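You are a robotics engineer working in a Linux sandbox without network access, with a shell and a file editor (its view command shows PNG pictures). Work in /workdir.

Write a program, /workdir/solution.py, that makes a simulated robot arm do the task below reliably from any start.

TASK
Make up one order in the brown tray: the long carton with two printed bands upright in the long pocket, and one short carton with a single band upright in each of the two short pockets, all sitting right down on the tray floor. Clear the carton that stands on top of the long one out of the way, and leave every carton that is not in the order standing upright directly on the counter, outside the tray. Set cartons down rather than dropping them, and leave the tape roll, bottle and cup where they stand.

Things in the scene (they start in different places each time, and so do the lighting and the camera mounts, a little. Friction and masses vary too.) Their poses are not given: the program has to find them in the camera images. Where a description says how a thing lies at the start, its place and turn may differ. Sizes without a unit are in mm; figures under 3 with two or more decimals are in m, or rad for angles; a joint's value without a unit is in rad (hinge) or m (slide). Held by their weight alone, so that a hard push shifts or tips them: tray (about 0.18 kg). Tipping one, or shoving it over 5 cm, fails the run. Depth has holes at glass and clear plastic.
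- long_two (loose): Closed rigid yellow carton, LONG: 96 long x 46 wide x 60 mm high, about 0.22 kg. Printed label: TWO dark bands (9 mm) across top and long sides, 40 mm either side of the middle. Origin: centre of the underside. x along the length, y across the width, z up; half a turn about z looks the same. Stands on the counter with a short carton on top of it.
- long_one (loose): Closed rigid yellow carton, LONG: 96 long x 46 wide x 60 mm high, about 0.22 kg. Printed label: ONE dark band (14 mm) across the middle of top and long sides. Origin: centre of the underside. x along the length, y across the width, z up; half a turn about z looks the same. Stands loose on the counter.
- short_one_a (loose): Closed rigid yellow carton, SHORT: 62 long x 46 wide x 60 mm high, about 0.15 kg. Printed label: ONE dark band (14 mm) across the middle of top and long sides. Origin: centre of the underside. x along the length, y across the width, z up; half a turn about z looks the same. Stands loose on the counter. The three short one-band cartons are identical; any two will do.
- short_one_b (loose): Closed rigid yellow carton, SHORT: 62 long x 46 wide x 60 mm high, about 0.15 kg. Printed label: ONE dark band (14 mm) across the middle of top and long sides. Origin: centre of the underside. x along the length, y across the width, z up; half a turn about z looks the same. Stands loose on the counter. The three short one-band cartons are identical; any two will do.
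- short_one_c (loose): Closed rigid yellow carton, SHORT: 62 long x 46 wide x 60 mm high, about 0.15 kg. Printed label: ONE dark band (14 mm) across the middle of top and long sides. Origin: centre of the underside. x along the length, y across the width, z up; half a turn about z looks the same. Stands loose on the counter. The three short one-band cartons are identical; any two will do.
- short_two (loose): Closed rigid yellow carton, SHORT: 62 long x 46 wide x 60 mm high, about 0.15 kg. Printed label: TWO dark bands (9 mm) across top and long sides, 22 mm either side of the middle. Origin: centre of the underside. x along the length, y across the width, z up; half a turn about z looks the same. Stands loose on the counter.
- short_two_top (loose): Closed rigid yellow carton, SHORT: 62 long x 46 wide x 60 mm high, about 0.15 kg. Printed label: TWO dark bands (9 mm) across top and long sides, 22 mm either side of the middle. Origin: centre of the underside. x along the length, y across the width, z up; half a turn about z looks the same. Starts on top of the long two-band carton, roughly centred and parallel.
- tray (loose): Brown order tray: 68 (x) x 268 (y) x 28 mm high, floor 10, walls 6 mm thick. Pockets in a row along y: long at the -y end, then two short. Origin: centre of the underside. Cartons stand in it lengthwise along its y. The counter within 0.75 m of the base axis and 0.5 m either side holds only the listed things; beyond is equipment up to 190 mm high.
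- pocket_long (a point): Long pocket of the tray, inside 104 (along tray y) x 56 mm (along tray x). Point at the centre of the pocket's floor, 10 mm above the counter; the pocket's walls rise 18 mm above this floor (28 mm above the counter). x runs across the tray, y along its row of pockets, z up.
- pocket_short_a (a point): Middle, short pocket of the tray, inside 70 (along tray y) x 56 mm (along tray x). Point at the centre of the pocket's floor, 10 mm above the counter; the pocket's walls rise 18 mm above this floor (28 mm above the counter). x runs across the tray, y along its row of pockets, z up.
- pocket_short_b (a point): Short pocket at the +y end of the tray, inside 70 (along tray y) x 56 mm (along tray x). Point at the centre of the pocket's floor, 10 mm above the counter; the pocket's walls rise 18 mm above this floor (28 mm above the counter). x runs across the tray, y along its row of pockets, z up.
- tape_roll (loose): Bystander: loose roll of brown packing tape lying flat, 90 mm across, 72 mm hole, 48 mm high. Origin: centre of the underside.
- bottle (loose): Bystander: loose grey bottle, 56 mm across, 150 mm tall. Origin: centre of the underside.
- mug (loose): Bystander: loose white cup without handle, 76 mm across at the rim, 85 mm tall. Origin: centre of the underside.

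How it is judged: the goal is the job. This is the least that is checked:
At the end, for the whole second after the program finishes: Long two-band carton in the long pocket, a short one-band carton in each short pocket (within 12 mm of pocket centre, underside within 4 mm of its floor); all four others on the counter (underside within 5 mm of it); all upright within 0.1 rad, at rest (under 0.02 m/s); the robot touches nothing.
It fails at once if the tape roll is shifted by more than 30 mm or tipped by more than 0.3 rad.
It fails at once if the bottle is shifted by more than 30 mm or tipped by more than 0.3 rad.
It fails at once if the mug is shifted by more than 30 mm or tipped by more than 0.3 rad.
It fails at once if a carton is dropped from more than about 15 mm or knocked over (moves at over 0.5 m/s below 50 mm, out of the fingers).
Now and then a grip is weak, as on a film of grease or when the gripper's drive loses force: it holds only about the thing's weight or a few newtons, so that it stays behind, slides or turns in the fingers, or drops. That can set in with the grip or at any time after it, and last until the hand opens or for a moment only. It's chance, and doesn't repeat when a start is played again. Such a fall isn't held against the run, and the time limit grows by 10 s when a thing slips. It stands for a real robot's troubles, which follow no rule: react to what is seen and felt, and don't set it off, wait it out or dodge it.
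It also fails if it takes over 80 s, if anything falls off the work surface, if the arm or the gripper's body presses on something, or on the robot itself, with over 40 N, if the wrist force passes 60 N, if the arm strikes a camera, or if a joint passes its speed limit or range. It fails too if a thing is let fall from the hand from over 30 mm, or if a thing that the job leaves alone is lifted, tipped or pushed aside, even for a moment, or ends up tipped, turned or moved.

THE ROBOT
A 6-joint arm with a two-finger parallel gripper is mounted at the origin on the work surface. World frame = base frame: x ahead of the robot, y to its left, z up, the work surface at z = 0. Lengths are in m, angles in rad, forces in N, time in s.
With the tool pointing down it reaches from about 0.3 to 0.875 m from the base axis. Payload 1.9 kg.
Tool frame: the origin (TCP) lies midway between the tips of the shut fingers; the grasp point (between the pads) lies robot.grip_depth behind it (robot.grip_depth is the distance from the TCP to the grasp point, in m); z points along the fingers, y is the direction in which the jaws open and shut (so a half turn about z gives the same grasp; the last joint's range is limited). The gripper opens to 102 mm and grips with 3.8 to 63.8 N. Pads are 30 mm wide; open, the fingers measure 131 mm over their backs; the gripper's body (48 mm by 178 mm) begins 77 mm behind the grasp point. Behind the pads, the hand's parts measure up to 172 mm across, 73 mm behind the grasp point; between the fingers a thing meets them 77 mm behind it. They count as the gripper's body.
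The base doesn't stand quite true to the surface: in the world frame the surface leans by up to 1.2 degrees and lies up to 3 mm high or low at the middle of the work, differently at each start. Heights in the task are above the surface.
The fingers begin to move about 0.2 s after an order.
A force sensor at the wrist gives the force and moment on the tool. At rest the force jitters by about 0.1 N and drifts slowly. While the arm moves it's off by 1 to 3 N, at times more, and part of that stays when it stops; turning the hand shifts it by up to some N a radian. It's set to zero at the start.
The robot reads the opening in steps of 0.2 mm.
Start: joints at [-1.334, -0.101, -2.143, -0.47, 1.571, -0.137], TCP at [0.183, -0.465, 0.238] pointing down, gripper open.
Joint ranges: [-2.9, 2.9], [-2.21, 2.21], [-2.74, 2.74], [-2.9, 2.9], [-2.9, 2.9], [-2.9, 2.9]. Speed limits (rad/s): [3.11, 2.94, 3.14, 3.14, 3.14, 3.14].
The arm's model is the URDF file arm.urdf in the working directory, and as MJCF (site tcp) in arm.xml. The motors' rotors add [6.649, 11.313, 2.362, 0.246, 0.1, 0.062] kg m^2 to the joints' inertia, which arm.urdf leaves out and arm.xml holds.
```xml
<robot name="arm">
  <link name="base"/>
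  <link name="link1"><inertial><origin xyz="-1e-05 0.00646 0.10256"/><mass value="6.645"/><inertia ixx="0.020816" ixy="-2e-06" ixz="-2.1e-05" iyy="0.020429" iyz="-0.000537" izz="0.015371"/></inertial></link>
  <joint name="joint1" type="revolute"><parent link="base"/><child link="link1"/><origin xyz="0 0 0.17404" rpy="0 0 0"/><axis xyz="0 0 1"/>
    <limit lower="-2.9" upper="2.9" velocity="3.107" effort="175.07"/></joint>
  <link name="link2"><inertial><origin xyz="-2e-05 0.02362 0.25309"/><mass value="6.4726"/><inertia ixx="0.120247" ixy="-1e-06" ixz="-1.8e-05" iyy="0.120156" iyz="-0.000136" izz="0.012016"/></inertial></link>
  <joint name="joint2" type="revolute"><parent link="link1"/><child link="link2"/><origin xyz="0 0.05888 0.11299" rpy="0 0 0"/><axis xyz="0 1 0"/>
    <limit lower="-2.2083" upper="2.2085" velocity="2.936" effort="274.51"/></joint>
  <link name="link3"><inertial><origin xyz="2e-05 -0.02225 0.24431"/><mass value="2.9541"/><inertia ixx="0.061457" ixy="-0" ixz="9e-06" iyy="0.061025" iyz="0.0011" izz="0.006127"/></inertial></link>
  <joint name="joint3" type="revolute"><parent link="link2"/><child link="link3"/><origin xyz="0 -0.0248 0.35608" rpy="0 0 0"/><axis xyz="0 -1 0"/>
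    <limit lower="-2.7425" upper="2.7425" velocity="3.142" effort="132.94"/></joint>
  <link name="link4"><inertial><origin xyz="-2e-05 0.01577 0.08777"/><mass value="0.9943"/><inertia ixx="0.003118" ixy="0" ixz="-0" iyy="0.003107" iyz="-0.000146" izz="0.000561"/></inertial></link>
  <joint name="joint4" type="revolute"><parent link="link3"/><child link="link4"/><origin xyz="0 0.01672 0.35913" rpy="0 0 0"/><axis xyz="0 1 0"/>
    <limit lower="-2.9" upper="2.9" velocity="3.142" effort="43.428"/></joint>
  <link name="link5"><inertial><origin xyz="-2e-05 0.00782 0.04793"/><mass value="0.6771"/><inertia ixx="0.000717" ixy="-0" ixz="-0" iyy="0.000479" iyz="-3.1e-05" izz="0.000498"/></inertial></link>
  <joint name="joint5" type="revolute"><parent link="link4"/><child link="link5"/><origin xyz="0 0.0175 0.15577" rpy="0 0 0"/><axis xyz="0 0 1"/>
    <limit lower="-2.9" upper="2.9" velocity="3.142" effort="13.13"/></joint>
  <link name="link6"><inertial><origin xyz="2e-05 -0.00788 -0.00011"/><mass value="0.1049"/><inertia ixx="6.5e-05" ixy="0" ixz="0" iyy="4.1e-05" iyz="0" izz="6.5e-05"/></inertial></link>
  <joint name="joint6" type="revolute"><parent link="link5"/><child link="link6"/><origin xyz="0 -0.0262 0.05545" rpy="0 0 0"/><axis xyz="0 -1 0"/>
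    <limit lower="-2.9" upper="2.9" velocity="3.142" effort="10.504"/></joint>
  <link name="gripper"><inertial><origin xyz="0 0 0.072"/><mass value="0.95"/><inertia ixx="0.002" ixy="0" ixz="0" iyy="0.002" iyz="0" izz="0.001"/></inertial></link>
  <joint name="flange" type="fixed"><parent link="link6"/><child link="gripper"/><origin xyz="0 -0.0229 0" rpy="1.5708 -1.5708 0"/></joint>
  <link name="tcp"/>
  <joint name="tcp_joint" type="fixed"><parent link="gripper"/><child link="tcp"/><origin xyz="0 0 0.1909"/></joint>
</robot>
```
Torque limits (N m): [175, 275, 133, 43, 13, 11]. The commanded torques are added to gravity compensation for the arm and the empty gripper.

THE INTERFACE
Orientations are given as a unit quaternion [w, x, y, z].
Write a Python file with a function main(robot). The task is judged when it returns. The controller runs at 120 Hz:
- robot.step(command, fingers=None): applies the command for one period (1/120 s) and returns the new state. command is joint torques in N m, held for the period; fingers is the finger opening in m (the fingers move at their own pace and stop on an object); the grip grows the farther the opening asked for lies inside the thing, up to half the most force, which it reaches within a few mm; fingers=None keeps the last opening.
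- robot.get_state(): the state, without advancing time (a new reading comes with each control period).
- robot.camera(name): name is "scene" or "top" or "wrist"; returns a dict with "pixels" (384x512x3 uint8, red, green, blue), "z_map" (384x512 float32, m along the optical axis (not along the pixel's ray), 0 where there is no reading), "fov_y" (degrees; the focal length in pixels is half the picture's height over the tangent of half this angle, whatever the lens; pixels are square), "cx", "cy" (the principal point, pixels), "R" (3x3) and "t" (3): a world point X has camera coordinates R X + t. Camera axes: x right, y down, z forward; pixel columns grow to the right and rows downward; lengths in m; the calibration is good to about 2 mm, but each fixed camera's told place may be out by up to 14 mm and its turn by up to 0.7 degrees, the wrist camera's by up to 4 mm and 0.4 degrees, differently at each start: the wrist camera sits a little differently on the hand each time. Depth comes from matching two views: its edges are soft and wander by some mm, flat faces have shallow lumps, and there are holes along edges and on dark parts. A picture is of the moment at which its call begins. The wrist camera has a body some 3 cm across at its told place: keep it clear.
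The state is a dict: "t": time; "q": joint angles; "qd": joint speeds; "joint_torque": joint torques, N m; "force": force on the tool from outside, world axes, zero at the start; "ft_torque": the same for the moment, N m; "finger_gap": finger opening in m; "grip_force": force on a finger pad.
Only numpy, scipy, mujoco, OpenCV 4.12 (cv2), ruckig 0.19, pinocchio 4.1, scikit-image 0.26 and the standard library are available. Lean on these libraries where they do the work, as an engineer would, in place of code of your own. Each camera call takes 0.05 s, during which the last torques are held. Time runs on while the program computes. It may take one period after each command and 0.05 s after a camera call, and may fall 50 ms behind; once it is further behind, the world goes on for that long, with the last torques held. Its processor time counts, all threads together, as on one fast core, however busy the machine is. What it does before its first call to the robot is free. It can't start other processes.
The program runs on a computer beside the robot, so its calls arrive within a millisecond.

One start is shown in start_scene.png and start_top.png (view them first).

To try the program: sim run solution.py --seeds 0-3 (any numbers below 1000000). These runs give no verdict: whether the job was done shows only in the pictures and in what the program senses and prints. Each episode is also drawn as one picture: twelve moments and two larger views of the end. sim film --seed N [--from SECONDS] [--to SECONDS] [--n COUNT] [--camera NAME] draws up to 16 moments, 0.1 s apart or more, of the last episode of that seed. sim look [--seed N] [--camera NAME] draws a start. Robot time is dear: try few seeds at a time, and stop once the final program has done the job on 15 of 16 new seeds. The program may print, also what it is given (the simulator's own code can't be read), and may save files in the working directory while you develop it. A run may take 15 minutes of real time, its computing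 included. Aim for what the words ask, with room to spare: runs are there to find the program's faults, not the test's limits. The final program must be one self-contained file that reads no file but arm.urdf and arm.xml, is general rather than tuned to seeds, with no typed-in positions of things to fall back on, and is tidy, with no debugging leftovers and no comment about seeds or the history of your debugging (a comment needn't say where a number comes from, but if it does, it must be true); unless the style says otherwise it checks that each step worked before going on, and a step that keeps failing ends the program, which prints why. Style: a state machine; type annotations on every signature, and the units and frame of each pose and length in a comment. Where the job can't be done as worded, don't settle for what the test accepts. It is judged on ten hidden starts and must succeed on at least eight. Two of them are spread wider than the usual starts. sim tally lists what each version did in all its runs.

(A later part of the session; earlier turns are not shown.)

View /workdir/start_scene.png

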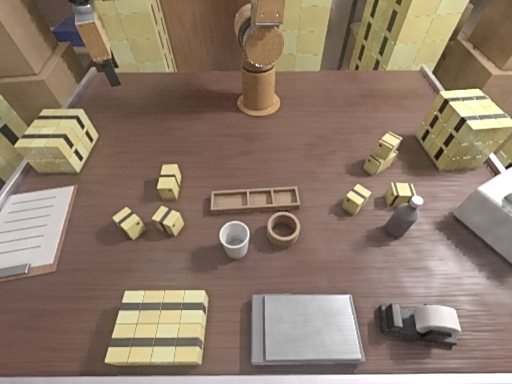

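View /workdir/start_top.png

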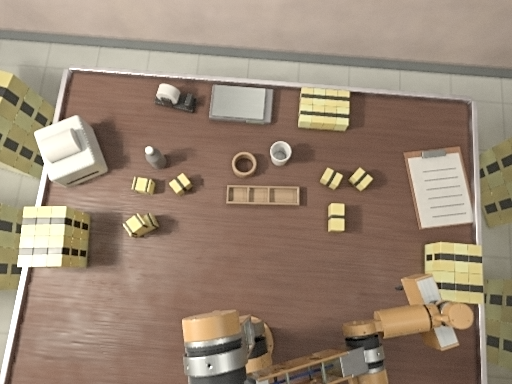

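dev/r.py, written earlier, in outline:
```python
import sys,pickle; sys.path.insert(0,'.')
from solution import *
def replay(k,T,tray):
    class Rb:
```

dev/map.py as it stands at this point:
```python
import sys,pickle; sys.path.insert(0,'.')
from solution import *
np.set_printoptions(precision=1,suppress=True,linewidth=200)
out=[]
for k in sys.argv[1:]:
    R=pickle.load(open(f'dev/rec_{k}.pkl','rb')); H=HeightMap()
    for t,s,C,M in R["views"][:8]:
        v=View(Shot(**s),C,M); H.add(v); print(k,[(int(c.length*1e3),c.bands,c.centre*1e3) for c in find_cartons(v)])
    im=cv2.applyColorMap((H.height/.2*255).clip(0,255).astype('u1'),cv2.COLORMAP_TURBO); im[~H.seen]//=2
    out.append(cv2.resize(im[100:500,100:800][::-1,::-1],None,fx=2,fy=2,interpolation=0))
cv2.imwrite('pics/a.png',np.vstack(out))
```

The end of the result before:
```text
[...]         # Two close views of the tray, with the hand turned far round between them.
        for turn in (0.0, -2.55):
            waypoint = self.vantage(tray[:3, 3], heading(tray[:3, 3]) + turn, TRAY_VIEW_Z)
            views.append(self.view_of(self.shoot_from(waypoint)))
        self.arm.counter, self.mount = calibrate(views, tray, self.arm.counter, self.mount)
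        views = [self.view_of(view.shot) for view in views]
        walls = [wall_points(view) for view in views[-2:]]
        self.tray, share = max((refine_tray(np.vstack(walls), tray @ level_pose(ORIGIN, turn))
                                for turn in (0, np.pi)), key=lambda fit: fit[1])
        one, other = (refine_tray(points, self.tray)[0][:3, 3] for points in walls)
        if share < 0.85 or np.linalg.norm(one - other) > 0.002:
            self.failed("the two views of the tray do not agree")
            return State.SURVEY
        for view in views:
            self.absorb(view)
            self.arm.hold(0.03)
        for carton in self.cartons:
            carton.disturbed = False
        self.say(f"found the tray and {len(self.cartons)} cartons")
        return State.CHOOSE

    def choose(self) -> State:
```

```bash
cd /workdir; cat > dev/y.py <<'E'
import sys,glob; sys.path.insert(0,'dev')
from r import *
for f in sorted(glob.glob('dev/rec_*')):
  R=pickle.load(open(f,'rb')); _,_,C,M=R['views'][0]
  V=[View(Shot(**v[1]),C,M) for v in R['views'][:6]]; T=find_tray(np.vstack([wall_points(v) for v in V[:4]])); C2,M2=calibrate(V,T,C,M)
  for m in (M,M2):
    P=np.vstack([transform(m,(v.shot.rays(*np.ogrid[:384,:512])*v.shot.depth[...,None])[v.shot.depth>0]) for v in V])
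    pad=P[(P[:,2]>-.028)&(P[:,2]<-.006)&(abs(P[:,0])<.009)&(abs(abs(P[:,1])-.051)<.008)]; body=P[(P[:,2]<-.098)&(P[:,2]>-.115)]
    print(f,'pad mid y %.1f  body face x %.1f'%((np.median(pad[pad[:,1]>0,1])+np.median(pad[pad[:,1]<0,1]))*500,np.median(body[:,0])*1e3))
E
python dev/y.py; sim run solution.py --seeds 103; sim run solution.py --seeds 200-207
```

```text
dev/rec_417d.pkl pad mid y 0.2  body face x 22.8
dev/rec_417d.pkl pad mid y 0.2  body face x 23.3
dev/rec_4fef.pkl pad mid y 0.1  body face x 22.6
dev/rec_4fef.pkl pad mid y 0.5  body face x 23.3
dev/rec_5325.pkl pad mid y 0.1  body face x 22.5
dev/rec_5325.pkl pad mid y 0.1  body face x 23.5
dev/rec_8778.pkl pad mid y 0.4  body face x 17.4
dev/rec_8778.pkl pad mid y 0.7  body face x 22.9
dev/rec_9a32.pkl pad mid y 0.3  body face x 22.3
dev/rec_9a32.pkl pad mid y 0.2  body face x 23.6
seed 103: ran (47.58 s, 1.0 s of it while the program computed)
  peaks (forces smoothed over 0.04 s; joint_speed as a share of its limit): {'wrist_N': 5.06, 'joint_speed': 0.76}
  printed:
      7.3 s  found the tray and 6 cartons
      8.2 s  moving the short 2-band carton to the counter
     17.1 s  moving the long 2-band carton to pocket 0
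     25.9 s  pocket 0 is filled
     27.2 s  moving the short 1-band carton to pocket 1
     36.0 s  pocket 1 is filled
     37.2 s  moving the short 1-band carton to pocket 2
     46.0 s  pocket 2 is filled
     46.0 s  the order is made up
seed 103 drawn, picture: /workdir/pics/film_42_103.png
1 run
seed 200: ran (43.79 s, 0.95 s of it while the program computed)
  peaks (forces smoothed over 0.04 s; joint_speed as a share of its limit): {'wrist_N': 4.06, 'joint_speed': 0.76}
  printed:
      7.2 s  found the tray and 6 cartons
      8.2 s  moving the short 2-band carton to the counter
     16.2 s  moving the long 2-band carton to pocket 0
     19.4 s  the carton is slipping, or met something
     23.8 s  pocket 0 is filled
     25.1 s  moving the short 1-band carton to pocket 1
     33.6 s  pocket 1 is filled
     34.9 s  moving the short 1-band carton to pocket 2
     42.2 s  pocket 2 is filled
     42.2 s  the order is made up
seed 201: ran (44.58 s, 0.8 s of it while the program computed)
  peaks (forces smoothed over 0.04 s; joint_speed as a share of its limit): {'wrist_N': 3.27, 'joint_speed': 0.76}
  printed:
      7.2 s  found the tray and 6 cartons
      8.2 s  moving the short 2-band carton to the counter
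     16.8 s  moving the long 2-band carton to pocket 0
     24.2 s  pocket 0 is filled
     25.5 s  moving the short 1-band carton to pocket 1
     34.4 s  pocket 1 is filled
     35.5 s  moving the short 1-band carton to pocket 2
     43.0 s  pocket 2 is filled
     43.0 s  the order is made up
seed 202: ran (44.08 s, 0.52 s of it while the program computed)
  peaks (forces smoothed over 0.04 s; joint_speed as a share of its limit): {'wrist_N': 3.87, 'joint_speed': 0.76}
  printed:
      6.9 s  found the tray and 6 cartons
      7.9 s  moving the short 2-band carton to the counter
     17.2 s  moving the long 2-band carton to pocket 0
     24.8 s  pocket 0 is filled
     26.1 s  moving the short 1-band carton to pocket 1
     33.8 s  pocket 1 is filled
     34.8 s  moving the short 1-band carton to pocket 2
     42.5 s  pocket 2 is filled
     42.5 s  the order is made up
seed 203: ran (44.06 s, 0.91 s of it while the program computed)
  peaks (forces smoothed over 0.04 s; joint_speed as a share of its limit): {'wrist_N': 4.27, 'joint_speed': 0.76}
  printed:
      7.2 s  found the tray and 6 cartons
      8.5 s  moving the short 2-band carton to the counter
     17.5 s  moving the long 2-band carton to pocket 0
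     25.9 s  pocket 0 is filled
     26.8 s  moving the short 1-band carton to pocket 1
     34.0 s  pocket 1 is filled
     35.1 s  moving the short 1-band carton to pocket 2
     42.5 s  pocket 2 is filled
     42.5 s  the order is made up
seed 204: ran (47.94 s, 0.77 s of it while the program computed)
  peaks (forces smoothed over 0.04 s; joint_speed as a share of its limit): {'wrist_N': 3.97, 'joint_speed': 0.76}
  printed:
      7.1 s  found the tray and 6 cartons
      8.6 s  moving the short 2-band carton to the counter
     17.8 s  moving the long 2-band carton to pocket 0
     26.5 s  pocket 0 is filled
     27.8 s  moving the short 1-band carton to pocket 1
     36.4 s  pocket 1 is filled
     37.7 s  moving the short 1-band carton to pocket 2
     46.4 s  pocket 2 is filled
     46.4 s  the order is made up
seed 205: ran (46.93 s, 0.77 s of it while the program computed)
  peaks (forces smoothed over 0.04 s; joint_speed as a share of its limit): {'wrist_N': 4.36, 'joint_speed': 0.76}
  printed:
      7.2 s  found the tray and 6 cartons
      8.6 s  moving the short 2-band carton to the counter
     17.6 s  moving the long 2-band carton to pocket 0
     25.1 s  pocket 0 is filled
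     26.4 s  moving the short 1-band carton to pocket 1
     35.3 s  pocket 1 is filled
     36.6 s  moving the short 1-band carton to pocket 2
     45.4 s  pocket 2 is filled
     45.4 s  the order is made up
seed 206: ran (45.52 s, 0.83 s of it while the program computed)
  peaks (forces smoothed over 0.04 s; joint_speed as a share of its limit): {'wrist_N': 3.63, 'joint_speed': 0.76}
  printed:
      7.1 s  found the tray and 6 cartons
      8.9 s  moving the short 2-band carton to the counter
     16.6 s  moving the long 2-band carton to pocket 0
     25.0 s  pocket 0 is filled
     26.2 s  moving the short 1-band carton to pocket 1
     33.8 s  pocket 1 is filled
     35.2 s  moving the short 1-band carton to pocket 2
     44.0 s  pocket 2 is filled
     44.0 s  the order is made up
seed 207: ran (44.86 s, 0.88 s of it while the program computed)
  peaks (forces smoothed over 0.04 s; joint_speed as a share of its limit): {'wrist_N': 4.26, 'joint_speed': 0.76}
  printed:
      7.0 s  found the tray and 6 cartons
      8.0 s  moving the short 2-band carton to the counter
     16.2 s  moving the long 2-band carton to pocket 0
     23.6 s  pocket 0 is filled
     24.7 s  moving the short 1-band carton to pocket 1
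     33.4 s  pocket 1 is filled
     34.6 s  moving the short 1-band carton to pocket 2
     43.3 s  pocket 2 is filled
     43.3 s  the order is made up
seed 200 drawn, picture: /workdir/pics/film_50_200.png
seed 201 drawn, picture: /workdir/pics/film_50_201.png
seed 202 drawn, picture: /workdir/pics/film_50_202.png
seed 203 drawn, picture: /workdir/pics/film_50_203.png
seed 204 drawn, picture: /workdir/pics/film_50_204.png
seed 205 drawn, picture: /workdir/pics/film_50_205.png
seed 206 drawn, picture: /workdir/pics/film_50_206.png
seed 207 drawn, picture: /workdir/pics/film_50_207.png
8 run
```

```bash
cd /workdir; python - <<'E'
import ast,collections,re
s=open('solution.py').read(); t=ast.parse(s)
for n in ast.walk(t):
    if isinstance(n,ast.FunctionDef):
        if n.returns is None or any(a.annotation is None and a.arg!='self' for a in n.args.args): print('unannotated',n.name)
        if len(re.findall(r'\b'+n.name+r'\b',s))<2 and n.name not in('main','__init__'): print('unused',n.name)
for n in set(re.findall(r'\b[A-Z][A-Z_]{2,}\b',s)):
    if len(re.findall(r'\b'+n+r'\b',s))<2: print('once',n)
print([k for k,v in collections.Counter(n.name for n in ast.walk(t) if isinstance(n,ast.FunctionDef)).items() if v>1], len(s.splitlines()), max(map(len,s.splitlines())))
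E
sed -n 1,85p solution.py; cat > dev/cmp.py <<'E'
import sys,glob,cv2,numpy as np
T=[]
for k in sys.argv[1:]:
    im=cv2.imread(sorted(glob.glob(f'pics/film_*_{k}.png'))[-1]); a=im[:225,:300]; b=im[450:675,900:]
    d=(cv2.absdiff(a,b).astype(int)*3).clip(0,255).astype('u1')
    T.append(np.hstack([cv2.resize(x[65:175,40:260],(484,242),interpolation=cv2.INTER_CUBIC) for x in (a,b,d)]+[cv2.resize(im[800:1000,700:1100],(484,242))]))
cv2.imwrite('pics/a.png',np.vstack(T))
E
python dev/cmp.py 200 201 202 203 204 205 206 207
```

View /workdir/pics/a.png

```text
once TM_CCORR
['outline', '__init__', 'moved', 'misfit'] 1447 100
"""Make up one order of cartons in the tray.

A state machine (class Job) surveys the counter with the wrist camera, then moves one carton at a
time until what it sees matches the order. Every move is chosen from what was last seen, so a
carton that slipped, fell or toppled is just the next thing to put right.

Units are m, rad, s and N throughout. Frames:
  base     the robot's world frame.
  counter  the base frame tilted and lifted so that z = 0 is the counter. Poses and lengths are
           in this frame unless a comment names another.
  tool     origin at the TCP, z along the fingers, y along the jaws' travel.
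  carton   origin at the carton's centre, x along its length, y across it, z through its top.
  tray     origin at the centre of its underside, y along the row of pockets.
A "pose" is a 4x4 matrix; a "waypoint" is the tool's x, y, z, yaw, pitch, roll in the counter
frame, with all three angles zero for the tool pointing down and its x along the counter's x.
"""
from __future__ import annotations

import itertools
from collections.abc import Callable
from dataclasses import dataclass, replace
from enum import Enum, auto
from typing import Any

import cv2
import mujoco
import numpy as np
from ruckig import ControlInterface, InputParameter, Ruckig, Trajectory
from scipy.interpolate import CubicSpline
from scipy.ndimage import maximum_filter1d, uniform_filter1d
from scipy.optimize import least_squares
from scipy.spatial.transform import Rotation

cv2.setNumThreads(1)
Array = np.ndarray

# Cartons (m, carton frame).
LONG, SHORT, WIDTH, HEIGHT = 0.096, 0.062, 0.046, 0.060
CARTON_COUNT = 7
SINGLE_BAND, DOUBLE_BAND = 0.014, 0.009          # widths of the printed bands
BAND_OFFSET = {LONG: 0.040, SHORT: 0.022}        # double bands, either side of the middle

# Tray (m, tray frame).
TRAY_FLOOR, TRAY_TOP, TRAY_WALL = 0.010, 0.028, 0.006
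TRAY_HALF = np.array([0.031, 0.131])                     # x, y of the outer walls' centre lines
TRAY_CROSS_WALLS = np.array([-0.131, -0.021, 0.055, 0.131])      # y of their centre lines
ORDER = ((-0.076, LONG, 2), (0.017, SHORT, 1), (0.093, SHORT, 1))  # pocket y, length, bands

# Work area (m, counter frame).
AREA_RADIUS, AREA_SIDE, EQUIPMENT_HEIGHT = 0.75, 0.5, 0.19
REACH_MIN, REACH_MAX = 0.395, 0.82               # TCP distance from the base axis, low down
TRAVEL_Z = 0.22                                  # TCP height that clears everything
TRAY_VIEW_Z = 0.29                               # TCP height that shows the whole tray
SURVEY_Z, SURVEY_RADIUS = 0.43, 0.57             # TCP height and distance from the base axis
SURVEY_BEARINGS = (-0.8, -0.27, 0.27, 0.8)       # rad about the base axis

# Hand (m).
OPEN_GAP = 0.102
JAW_SPARE = 0.016                                # opening beyond the carton's size
SQUEEZE = 0.012                                  # opening asked for inside the carton's size
PALM = 0.084                                     # the hand's body begins this far behind the TCP
LINK_RADIUS = 0.06                               # allowed round the wrist and forearm axes

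# Margins (m).
GRASP_CLEARANCE = 0.004                          # least side gap when going straight up or down
CARRY_CLEARANCE, CARRY_HEADROOM = 0.008, 0.014   # least side gap and gap below, when carrying
EDGE_NEAR, EDGE_FAR = 0.008, 0.014               # blur round a carton seen from above, from afar
SLIP_SHIFT, SLIP_TURN = 0.003, 0.07              # m, rad that a carton may move in the hand
BARE = 0.012                                     # mapped heights below this are the counter
SEAT_TOLERANCE = 0.004                           # underside to floor

# Forces (N).
BUMP_FORCE, TOUCH_FORCE = 12.0, 4.0             # at the wrist
FIRM_GRIP, WEAK_GRIP = 25.0, 20.0                # on a pad

MAX_FAILURES = 8
PERIOD = 1 / 120
ORIGIN, UP = np.zeros(3), np.array([0.0, 0.0, 1.0])
DOWN = np.diag([1.0, -1.0, -1.0])                # tool axes at zero yaw, pitch and roll


class GiveUp(Exception):
    """The job cannot go on; the message says why."""
```

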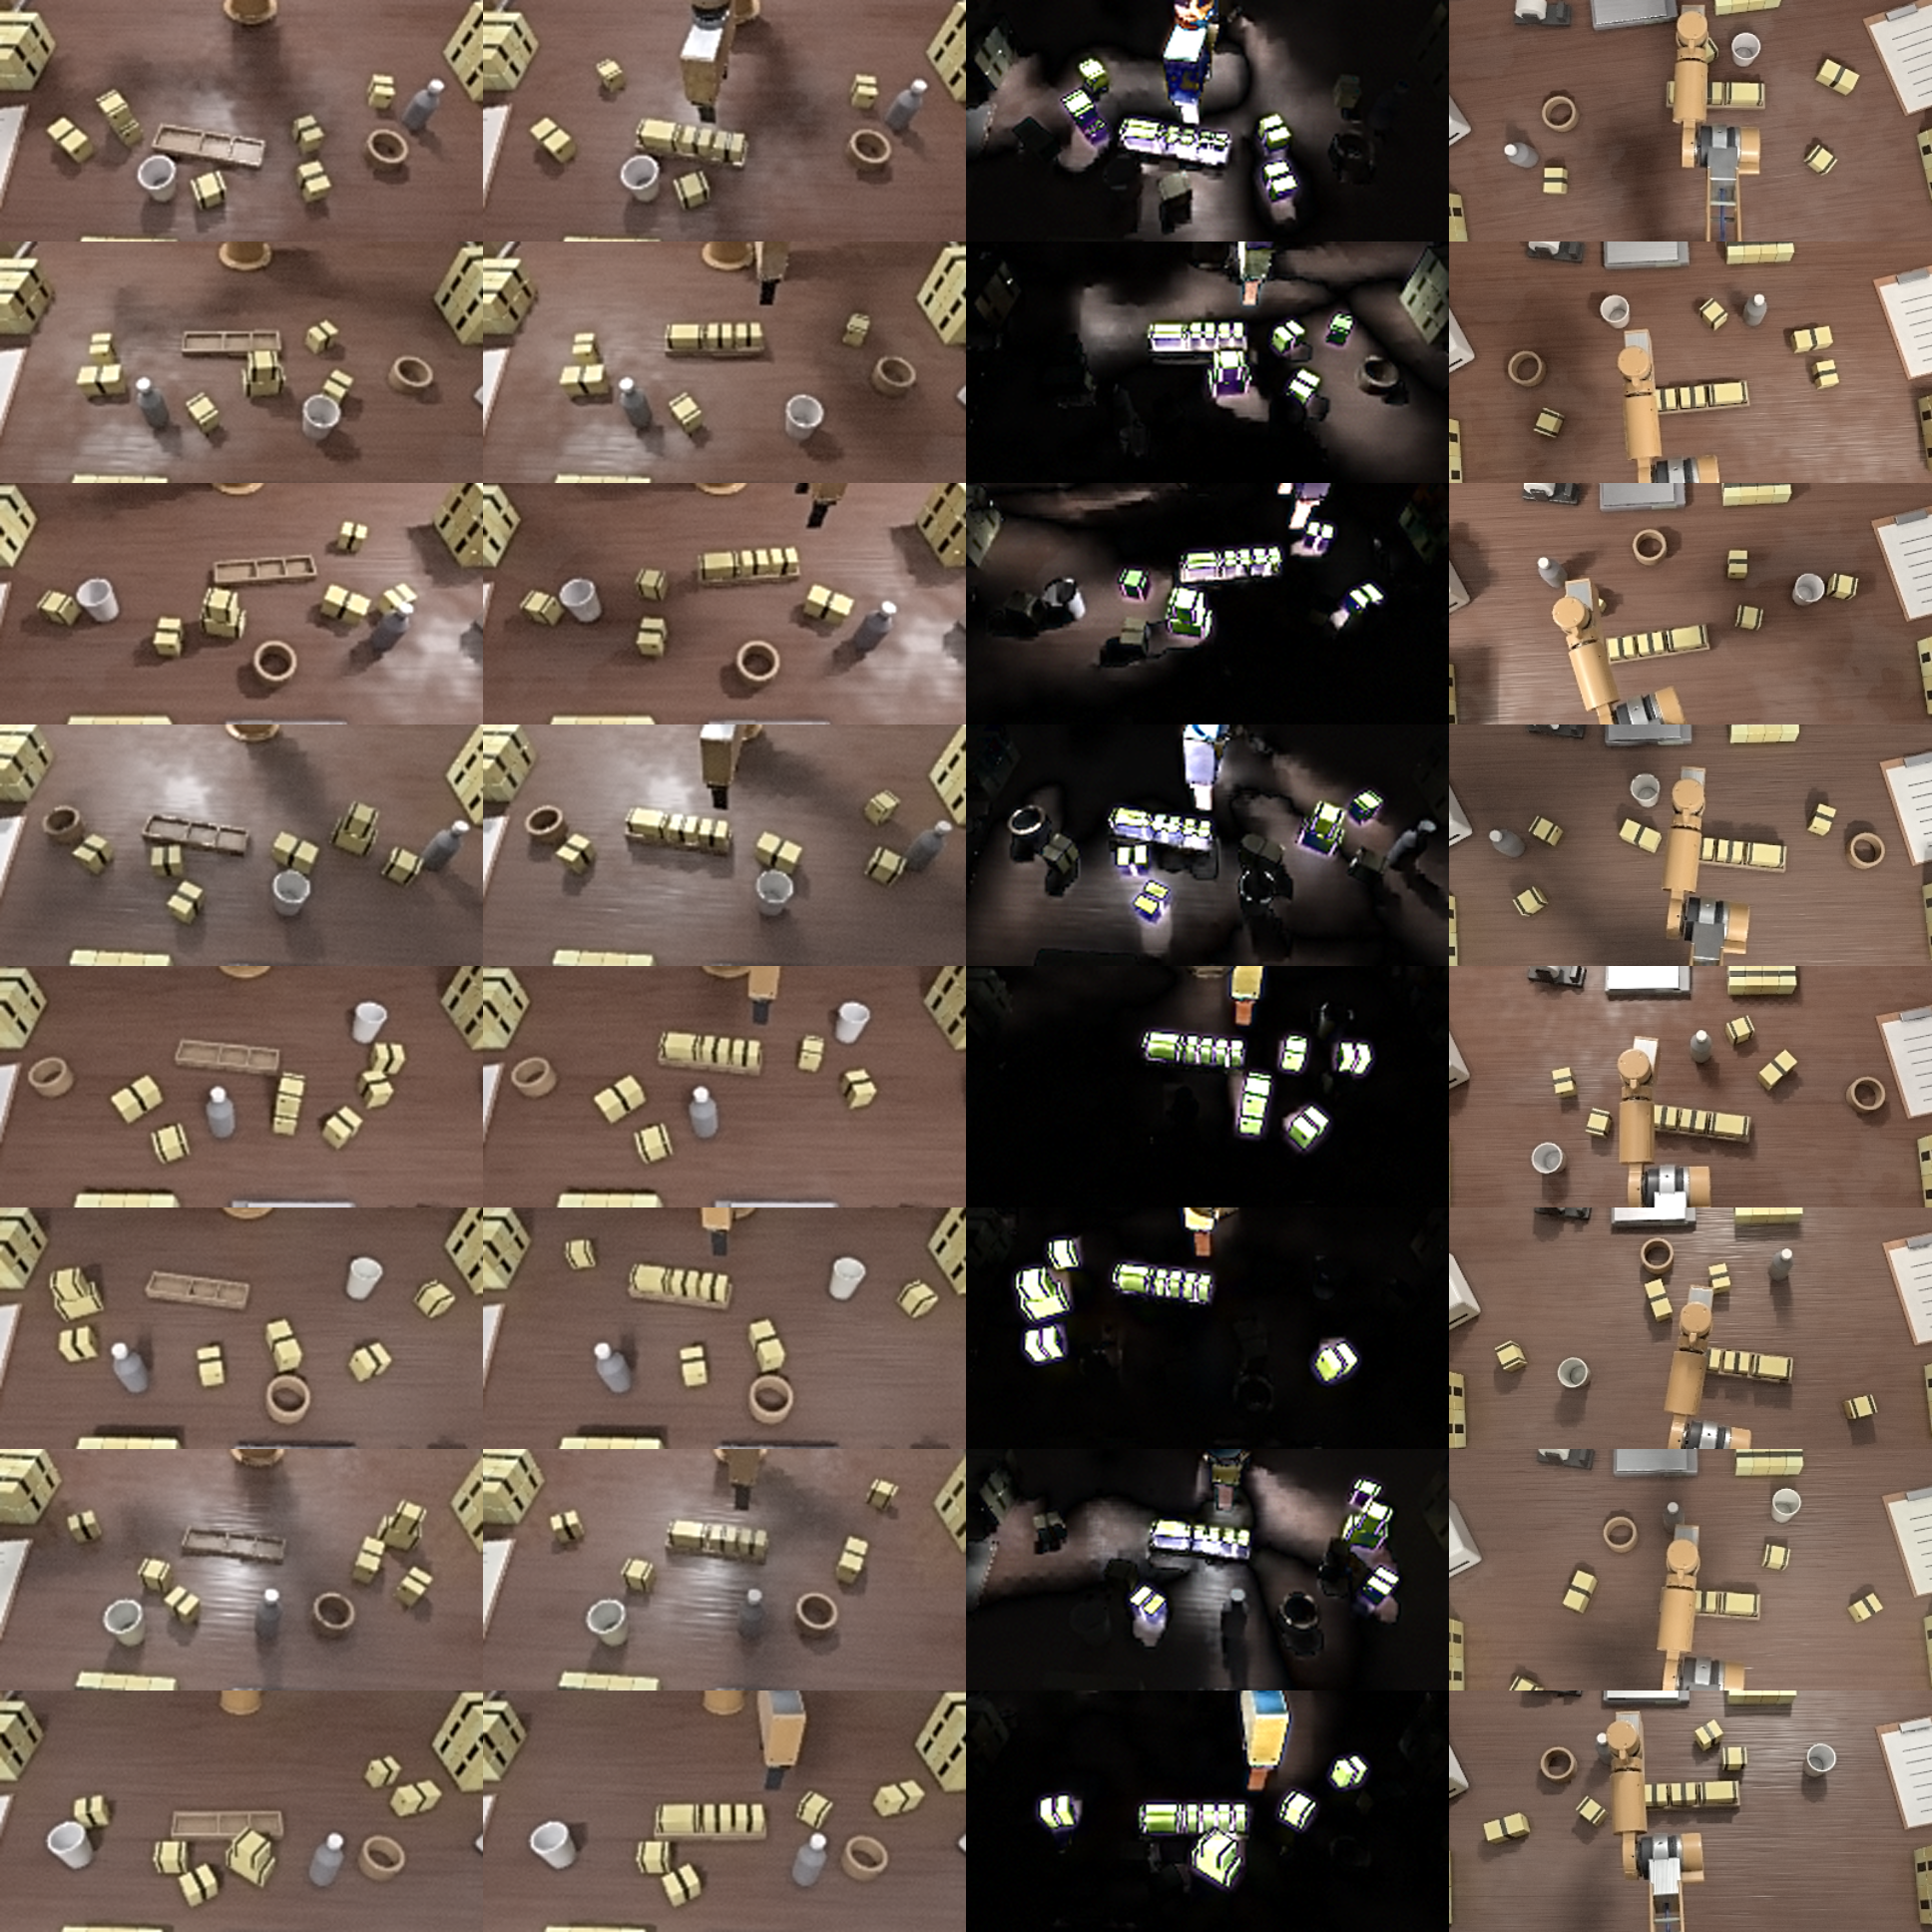

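```bash
cd /workdir; sim run solution.py --seeds 208-215 | grep -v "moving the\|found the tray and 6\|printed:\|drawn"; python dev/cmp.py 208 209 210 211 212 213 214 215; sim tally solution.py
```

View /workdir/pics/a.png

```text
seed 208: ran (42.12 s, 0.76 s of it while the program computed)
  peaks (forces smoothed over 0.04 s; joint_speed as a share of its limit): {'wrist_N': 4.18, 'joint_speed': 0.76}
     23.4 s  pocket 0 is filled
     32.2 s  pocket 1 is filled
     40.6 s  pocket 2 is filled
     40.6 s  the order is made up
seed 209: ran (46.08 s, 0.91 s of it while the program computed)
  peaks (forces smoothed over 0.04 s; joint_speed as a share of its limit): {'wrist_N': 4.32, 'joint_speed': 0.77}
     25.9 s  pocket 0 is filled
     35.6 s  pocket 1 is filled
     44.5 s  pocket 2 is filled
     44.5 s  the order is made up
seed 210: ran (47.92 s, 0.87 s of it while the program computed)
  peaks (forces smoothed over 0.04 s; joint_speed as a share of its limit): {'wrist_N': 4.35, 'joint_speed': 0.76}
     26.5 s  pocket 0 is filled
     36.3 s  pocket 1 is filled
     46.4 s  pocket 2 is filled
     46.4 s  the order is made up
seed 211: ran (44.53 s, 0.87 s of it while the program computed)
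  peaks (forces smoothed over 0.04 s; joint_speed as a share of its limit): {'wrist_N': 4.51, 'joint_speed': 0.76}
     24.6 s  pocket 0 is filled
     33.0 s  pocket 1 is filled
     43.0 s  pocket 2 is filled
     43.0 s  the order is made up
seed 212: ran (45.86 s, 0.81 s of it while the program computed)
  peaks (forces smoothed over 0.04 s; joint_speed as a share of its limit): {'wrist_N': 4.46, 'joint_speed': 0.76}
     25.5 s  pocket 0 is filled
     34.4 s  pocket 1 is filled
     44.3 s  pocket 2 is filled
     44.3 s  the order is made up
seed 213: ran (46.62 s, 0.67 s of it while the program computed)
  peaks (forces smoothed over 0.04 s; joint_speed as a share of its limit): {'wrist_N': 4.07, 'joint_speed': 0.76}
     25.8 s  pocket 0 is filled
     36.1 s  pocket 1 is filled
     45.1 s  pocket 2 is filled
     45.1 s  the order is made up
seed 214: ran (46.33 s, 0.67 s of it while the program computed)
  peaks (forces smoothed over 0.04 s; joint_speed as a share of its limit): {'wrist_N': 4.7, 'joint_speed': 0.77}
     26.7 s  pocket 0 is filled
     35.6 s  pocket 1 is filled
     44.8 s  pocket 2 is filled
     44.8 s  the order is made up
seed 215: ran (43.39 s, 0.78 s of it while the program computed)
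  peaks (forces smoothed over 0.04 s; joint_speed as a share of its limit): {'wrist_N': 4.06, 'joint_speed': 0.76}
     23.5 s  pocket 0 is filled
     33.1 s  pocket 1 is filled
     41.8 s  pocket 2 is filled
     41.8 s  the order is made up
8 run
versions 1-16: 19 runs
version 17, dev/f3.py: 1 runs, on seeds 9; peak wrist force 5 N, highest fall 9 mm, largest shift of a thing to be left alone 0 mm
version 18, dev/f3.py: 1 runs, on seeds 13; peak wrist force 4 N, highest fall 8 mm, largest shift of a thing to be left alone 0 mm
version 19, dev/f4.py: 2 runs, on seeds 12; peak wrist force 4 N, highest fall 9 mm, largest shift of a thing to be left alone 0 mm
version 20, dev/f1.py: 1 runs, on seeds 11; peak wrist force 4 N, highest fall 57 mm, largest shift of a thing to be left alone 0 mm
version 21, dev/f3.py: 2 runs, on seeds 14; peak wrist force 7 N, highest fall 9 mm, largest shift of a thing to be left alone 0 mm
version 22, dev/f2.py: 1 runs, on seeds 21; peak wrist force 4 N, highest fall 25 mm, largest shift of a thing to be left alone 0 mm
version 23, dev/f1.py: 2 runs, on seeds 11; peak wrist force 5 N, highest fall 95 mm, largest shift of a thing to be left alone 0 mm
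version 24, dev/f3.py: 1 runs, on seeds 15; peak wrist force 4 N, highest fall 0 mm, largest shift of a thing to be left alone 0 mm
version 25, dev/f2.py: 2 runs, on seeds 19; peak wrist force 9 N, highest fall 9 mm, largest shift of a thing to be left alone 0 mm
version 26, solution.py: 8 runs, on seeds 100-107; peak wrist force 8 N, highest fall 0 mm, largest shift of a thing to be left alone 0 mm
version 27, dev/t1.py: 1 runs, on seeds 103; peak wrist force 7 N, highest fall 2 mm, largest shift of a thing to be left alone 0 mm
version 28, solution.py as it stands: 17 runs, on seeds 103,200-215; peak wrist force 5 N, highest fall 0 mm, largest shift of a thing to be left alone 0 mm
```

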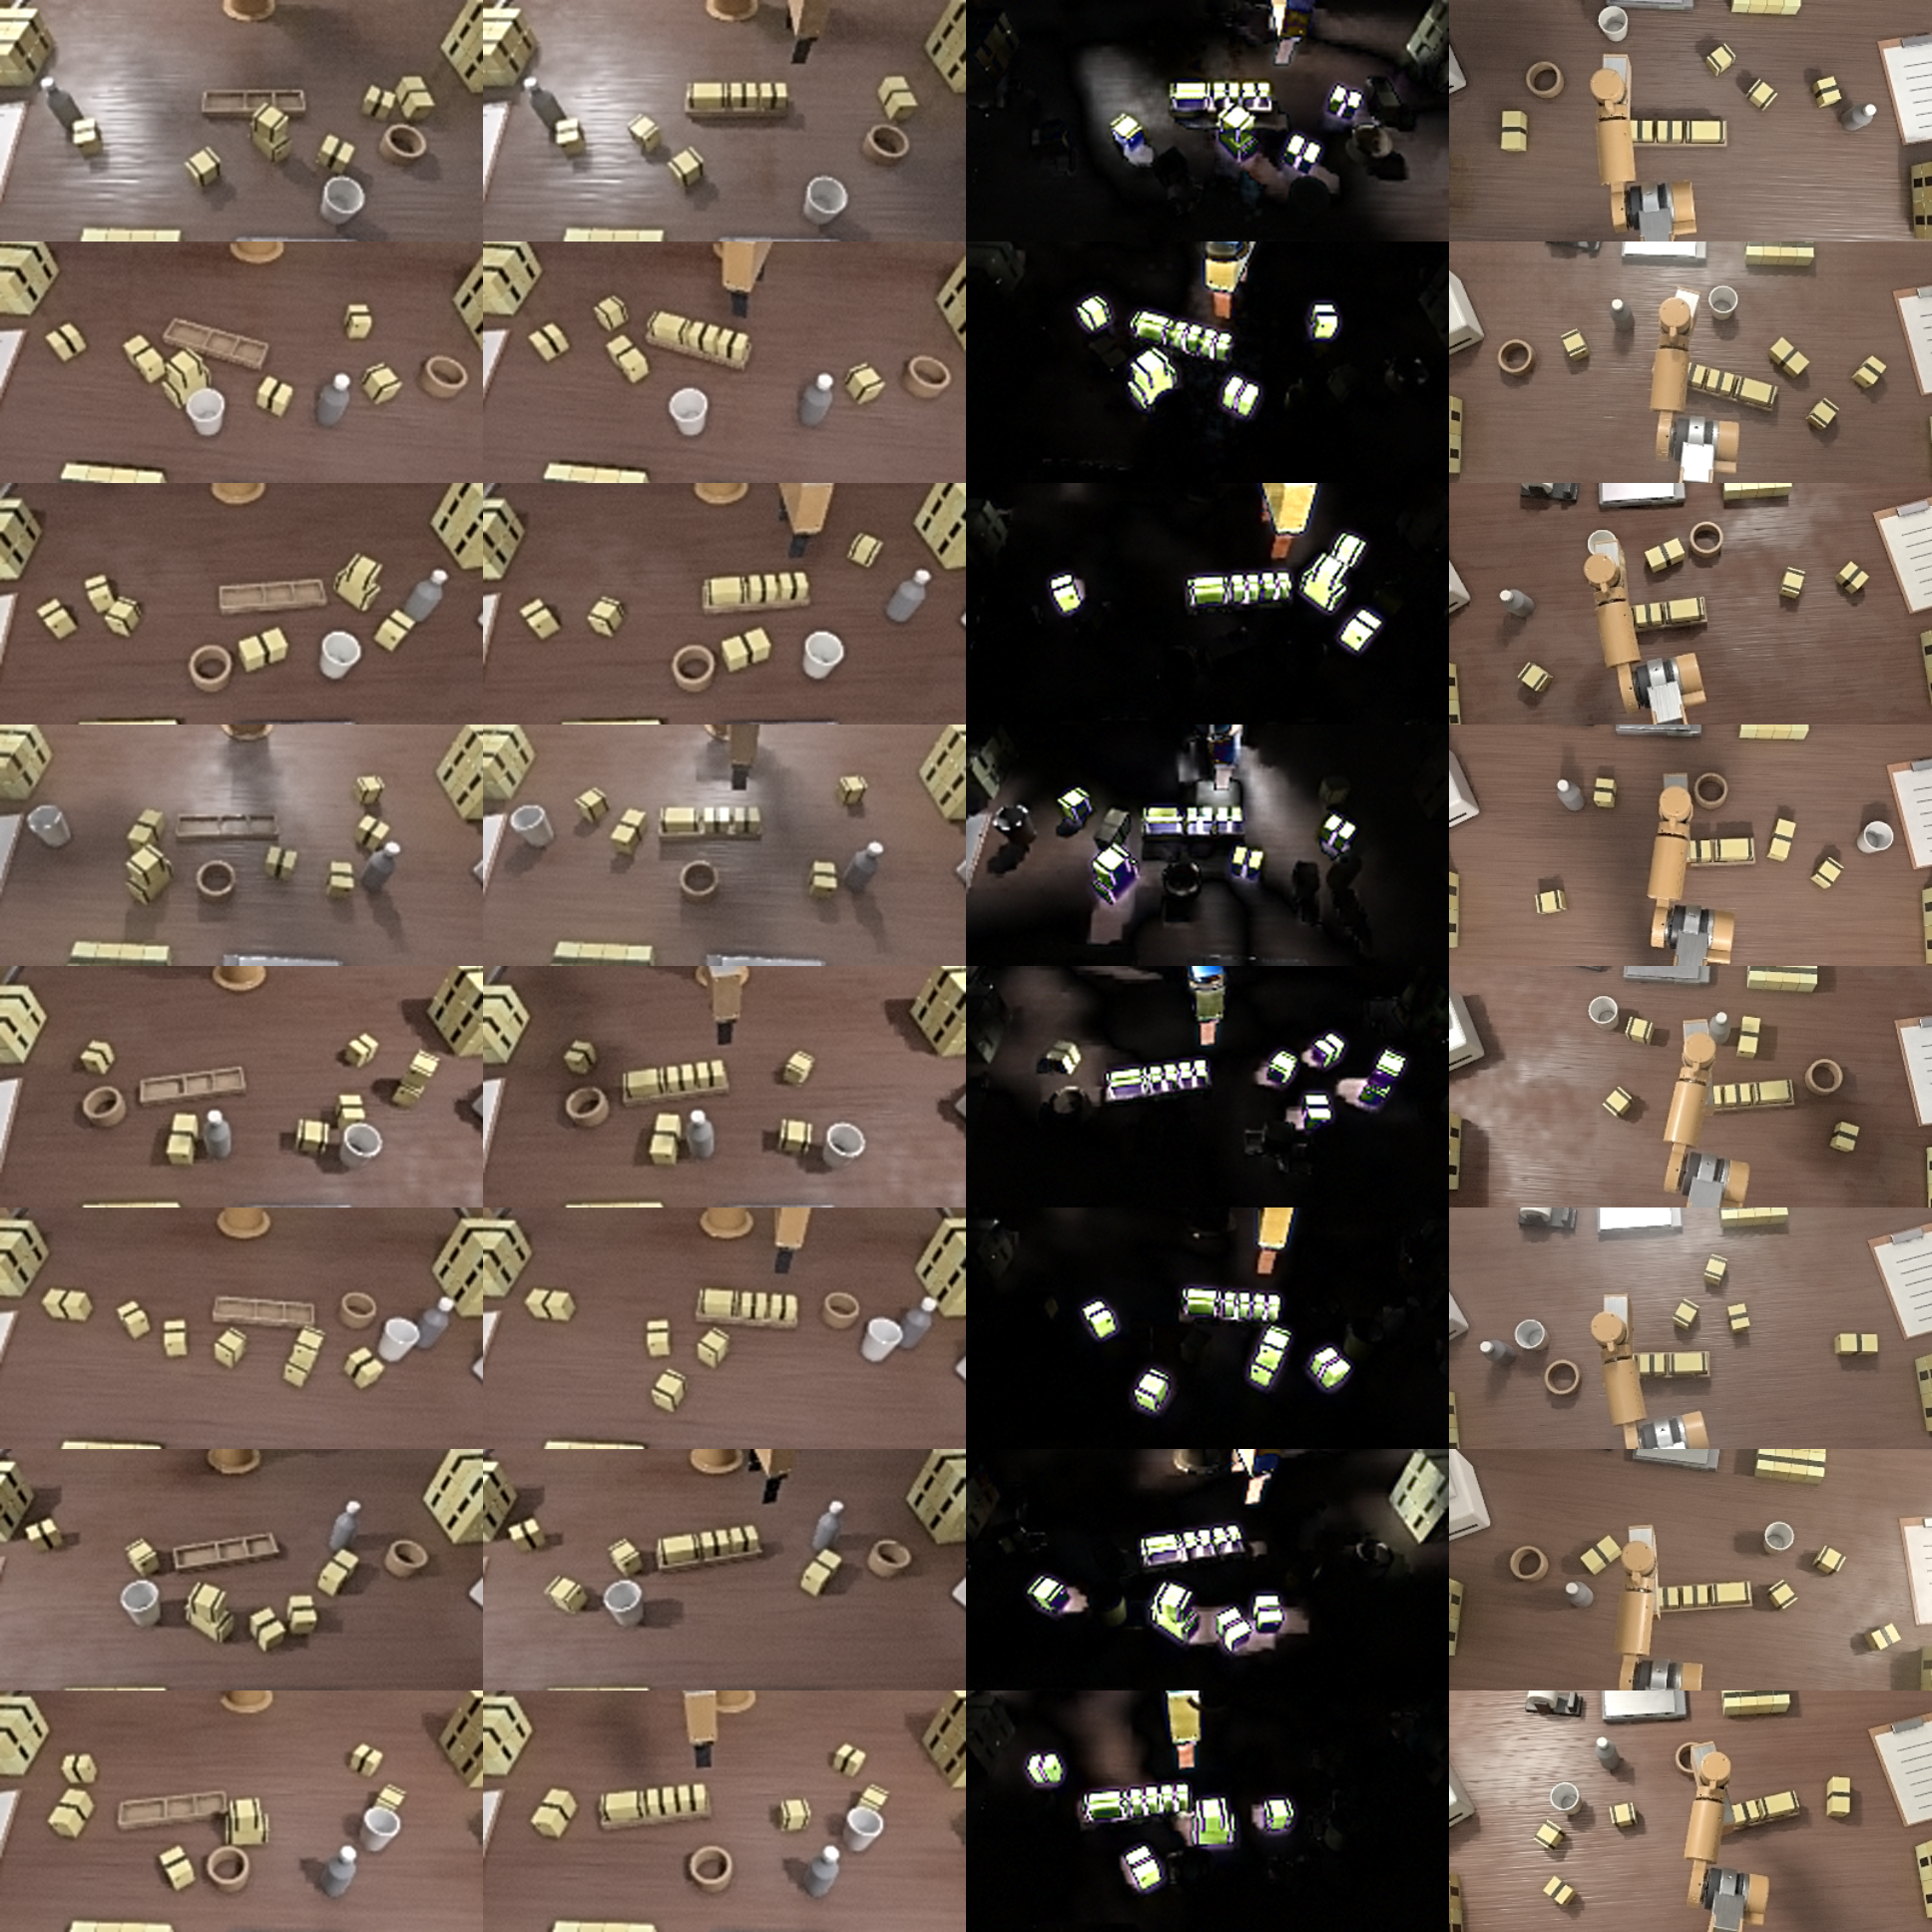

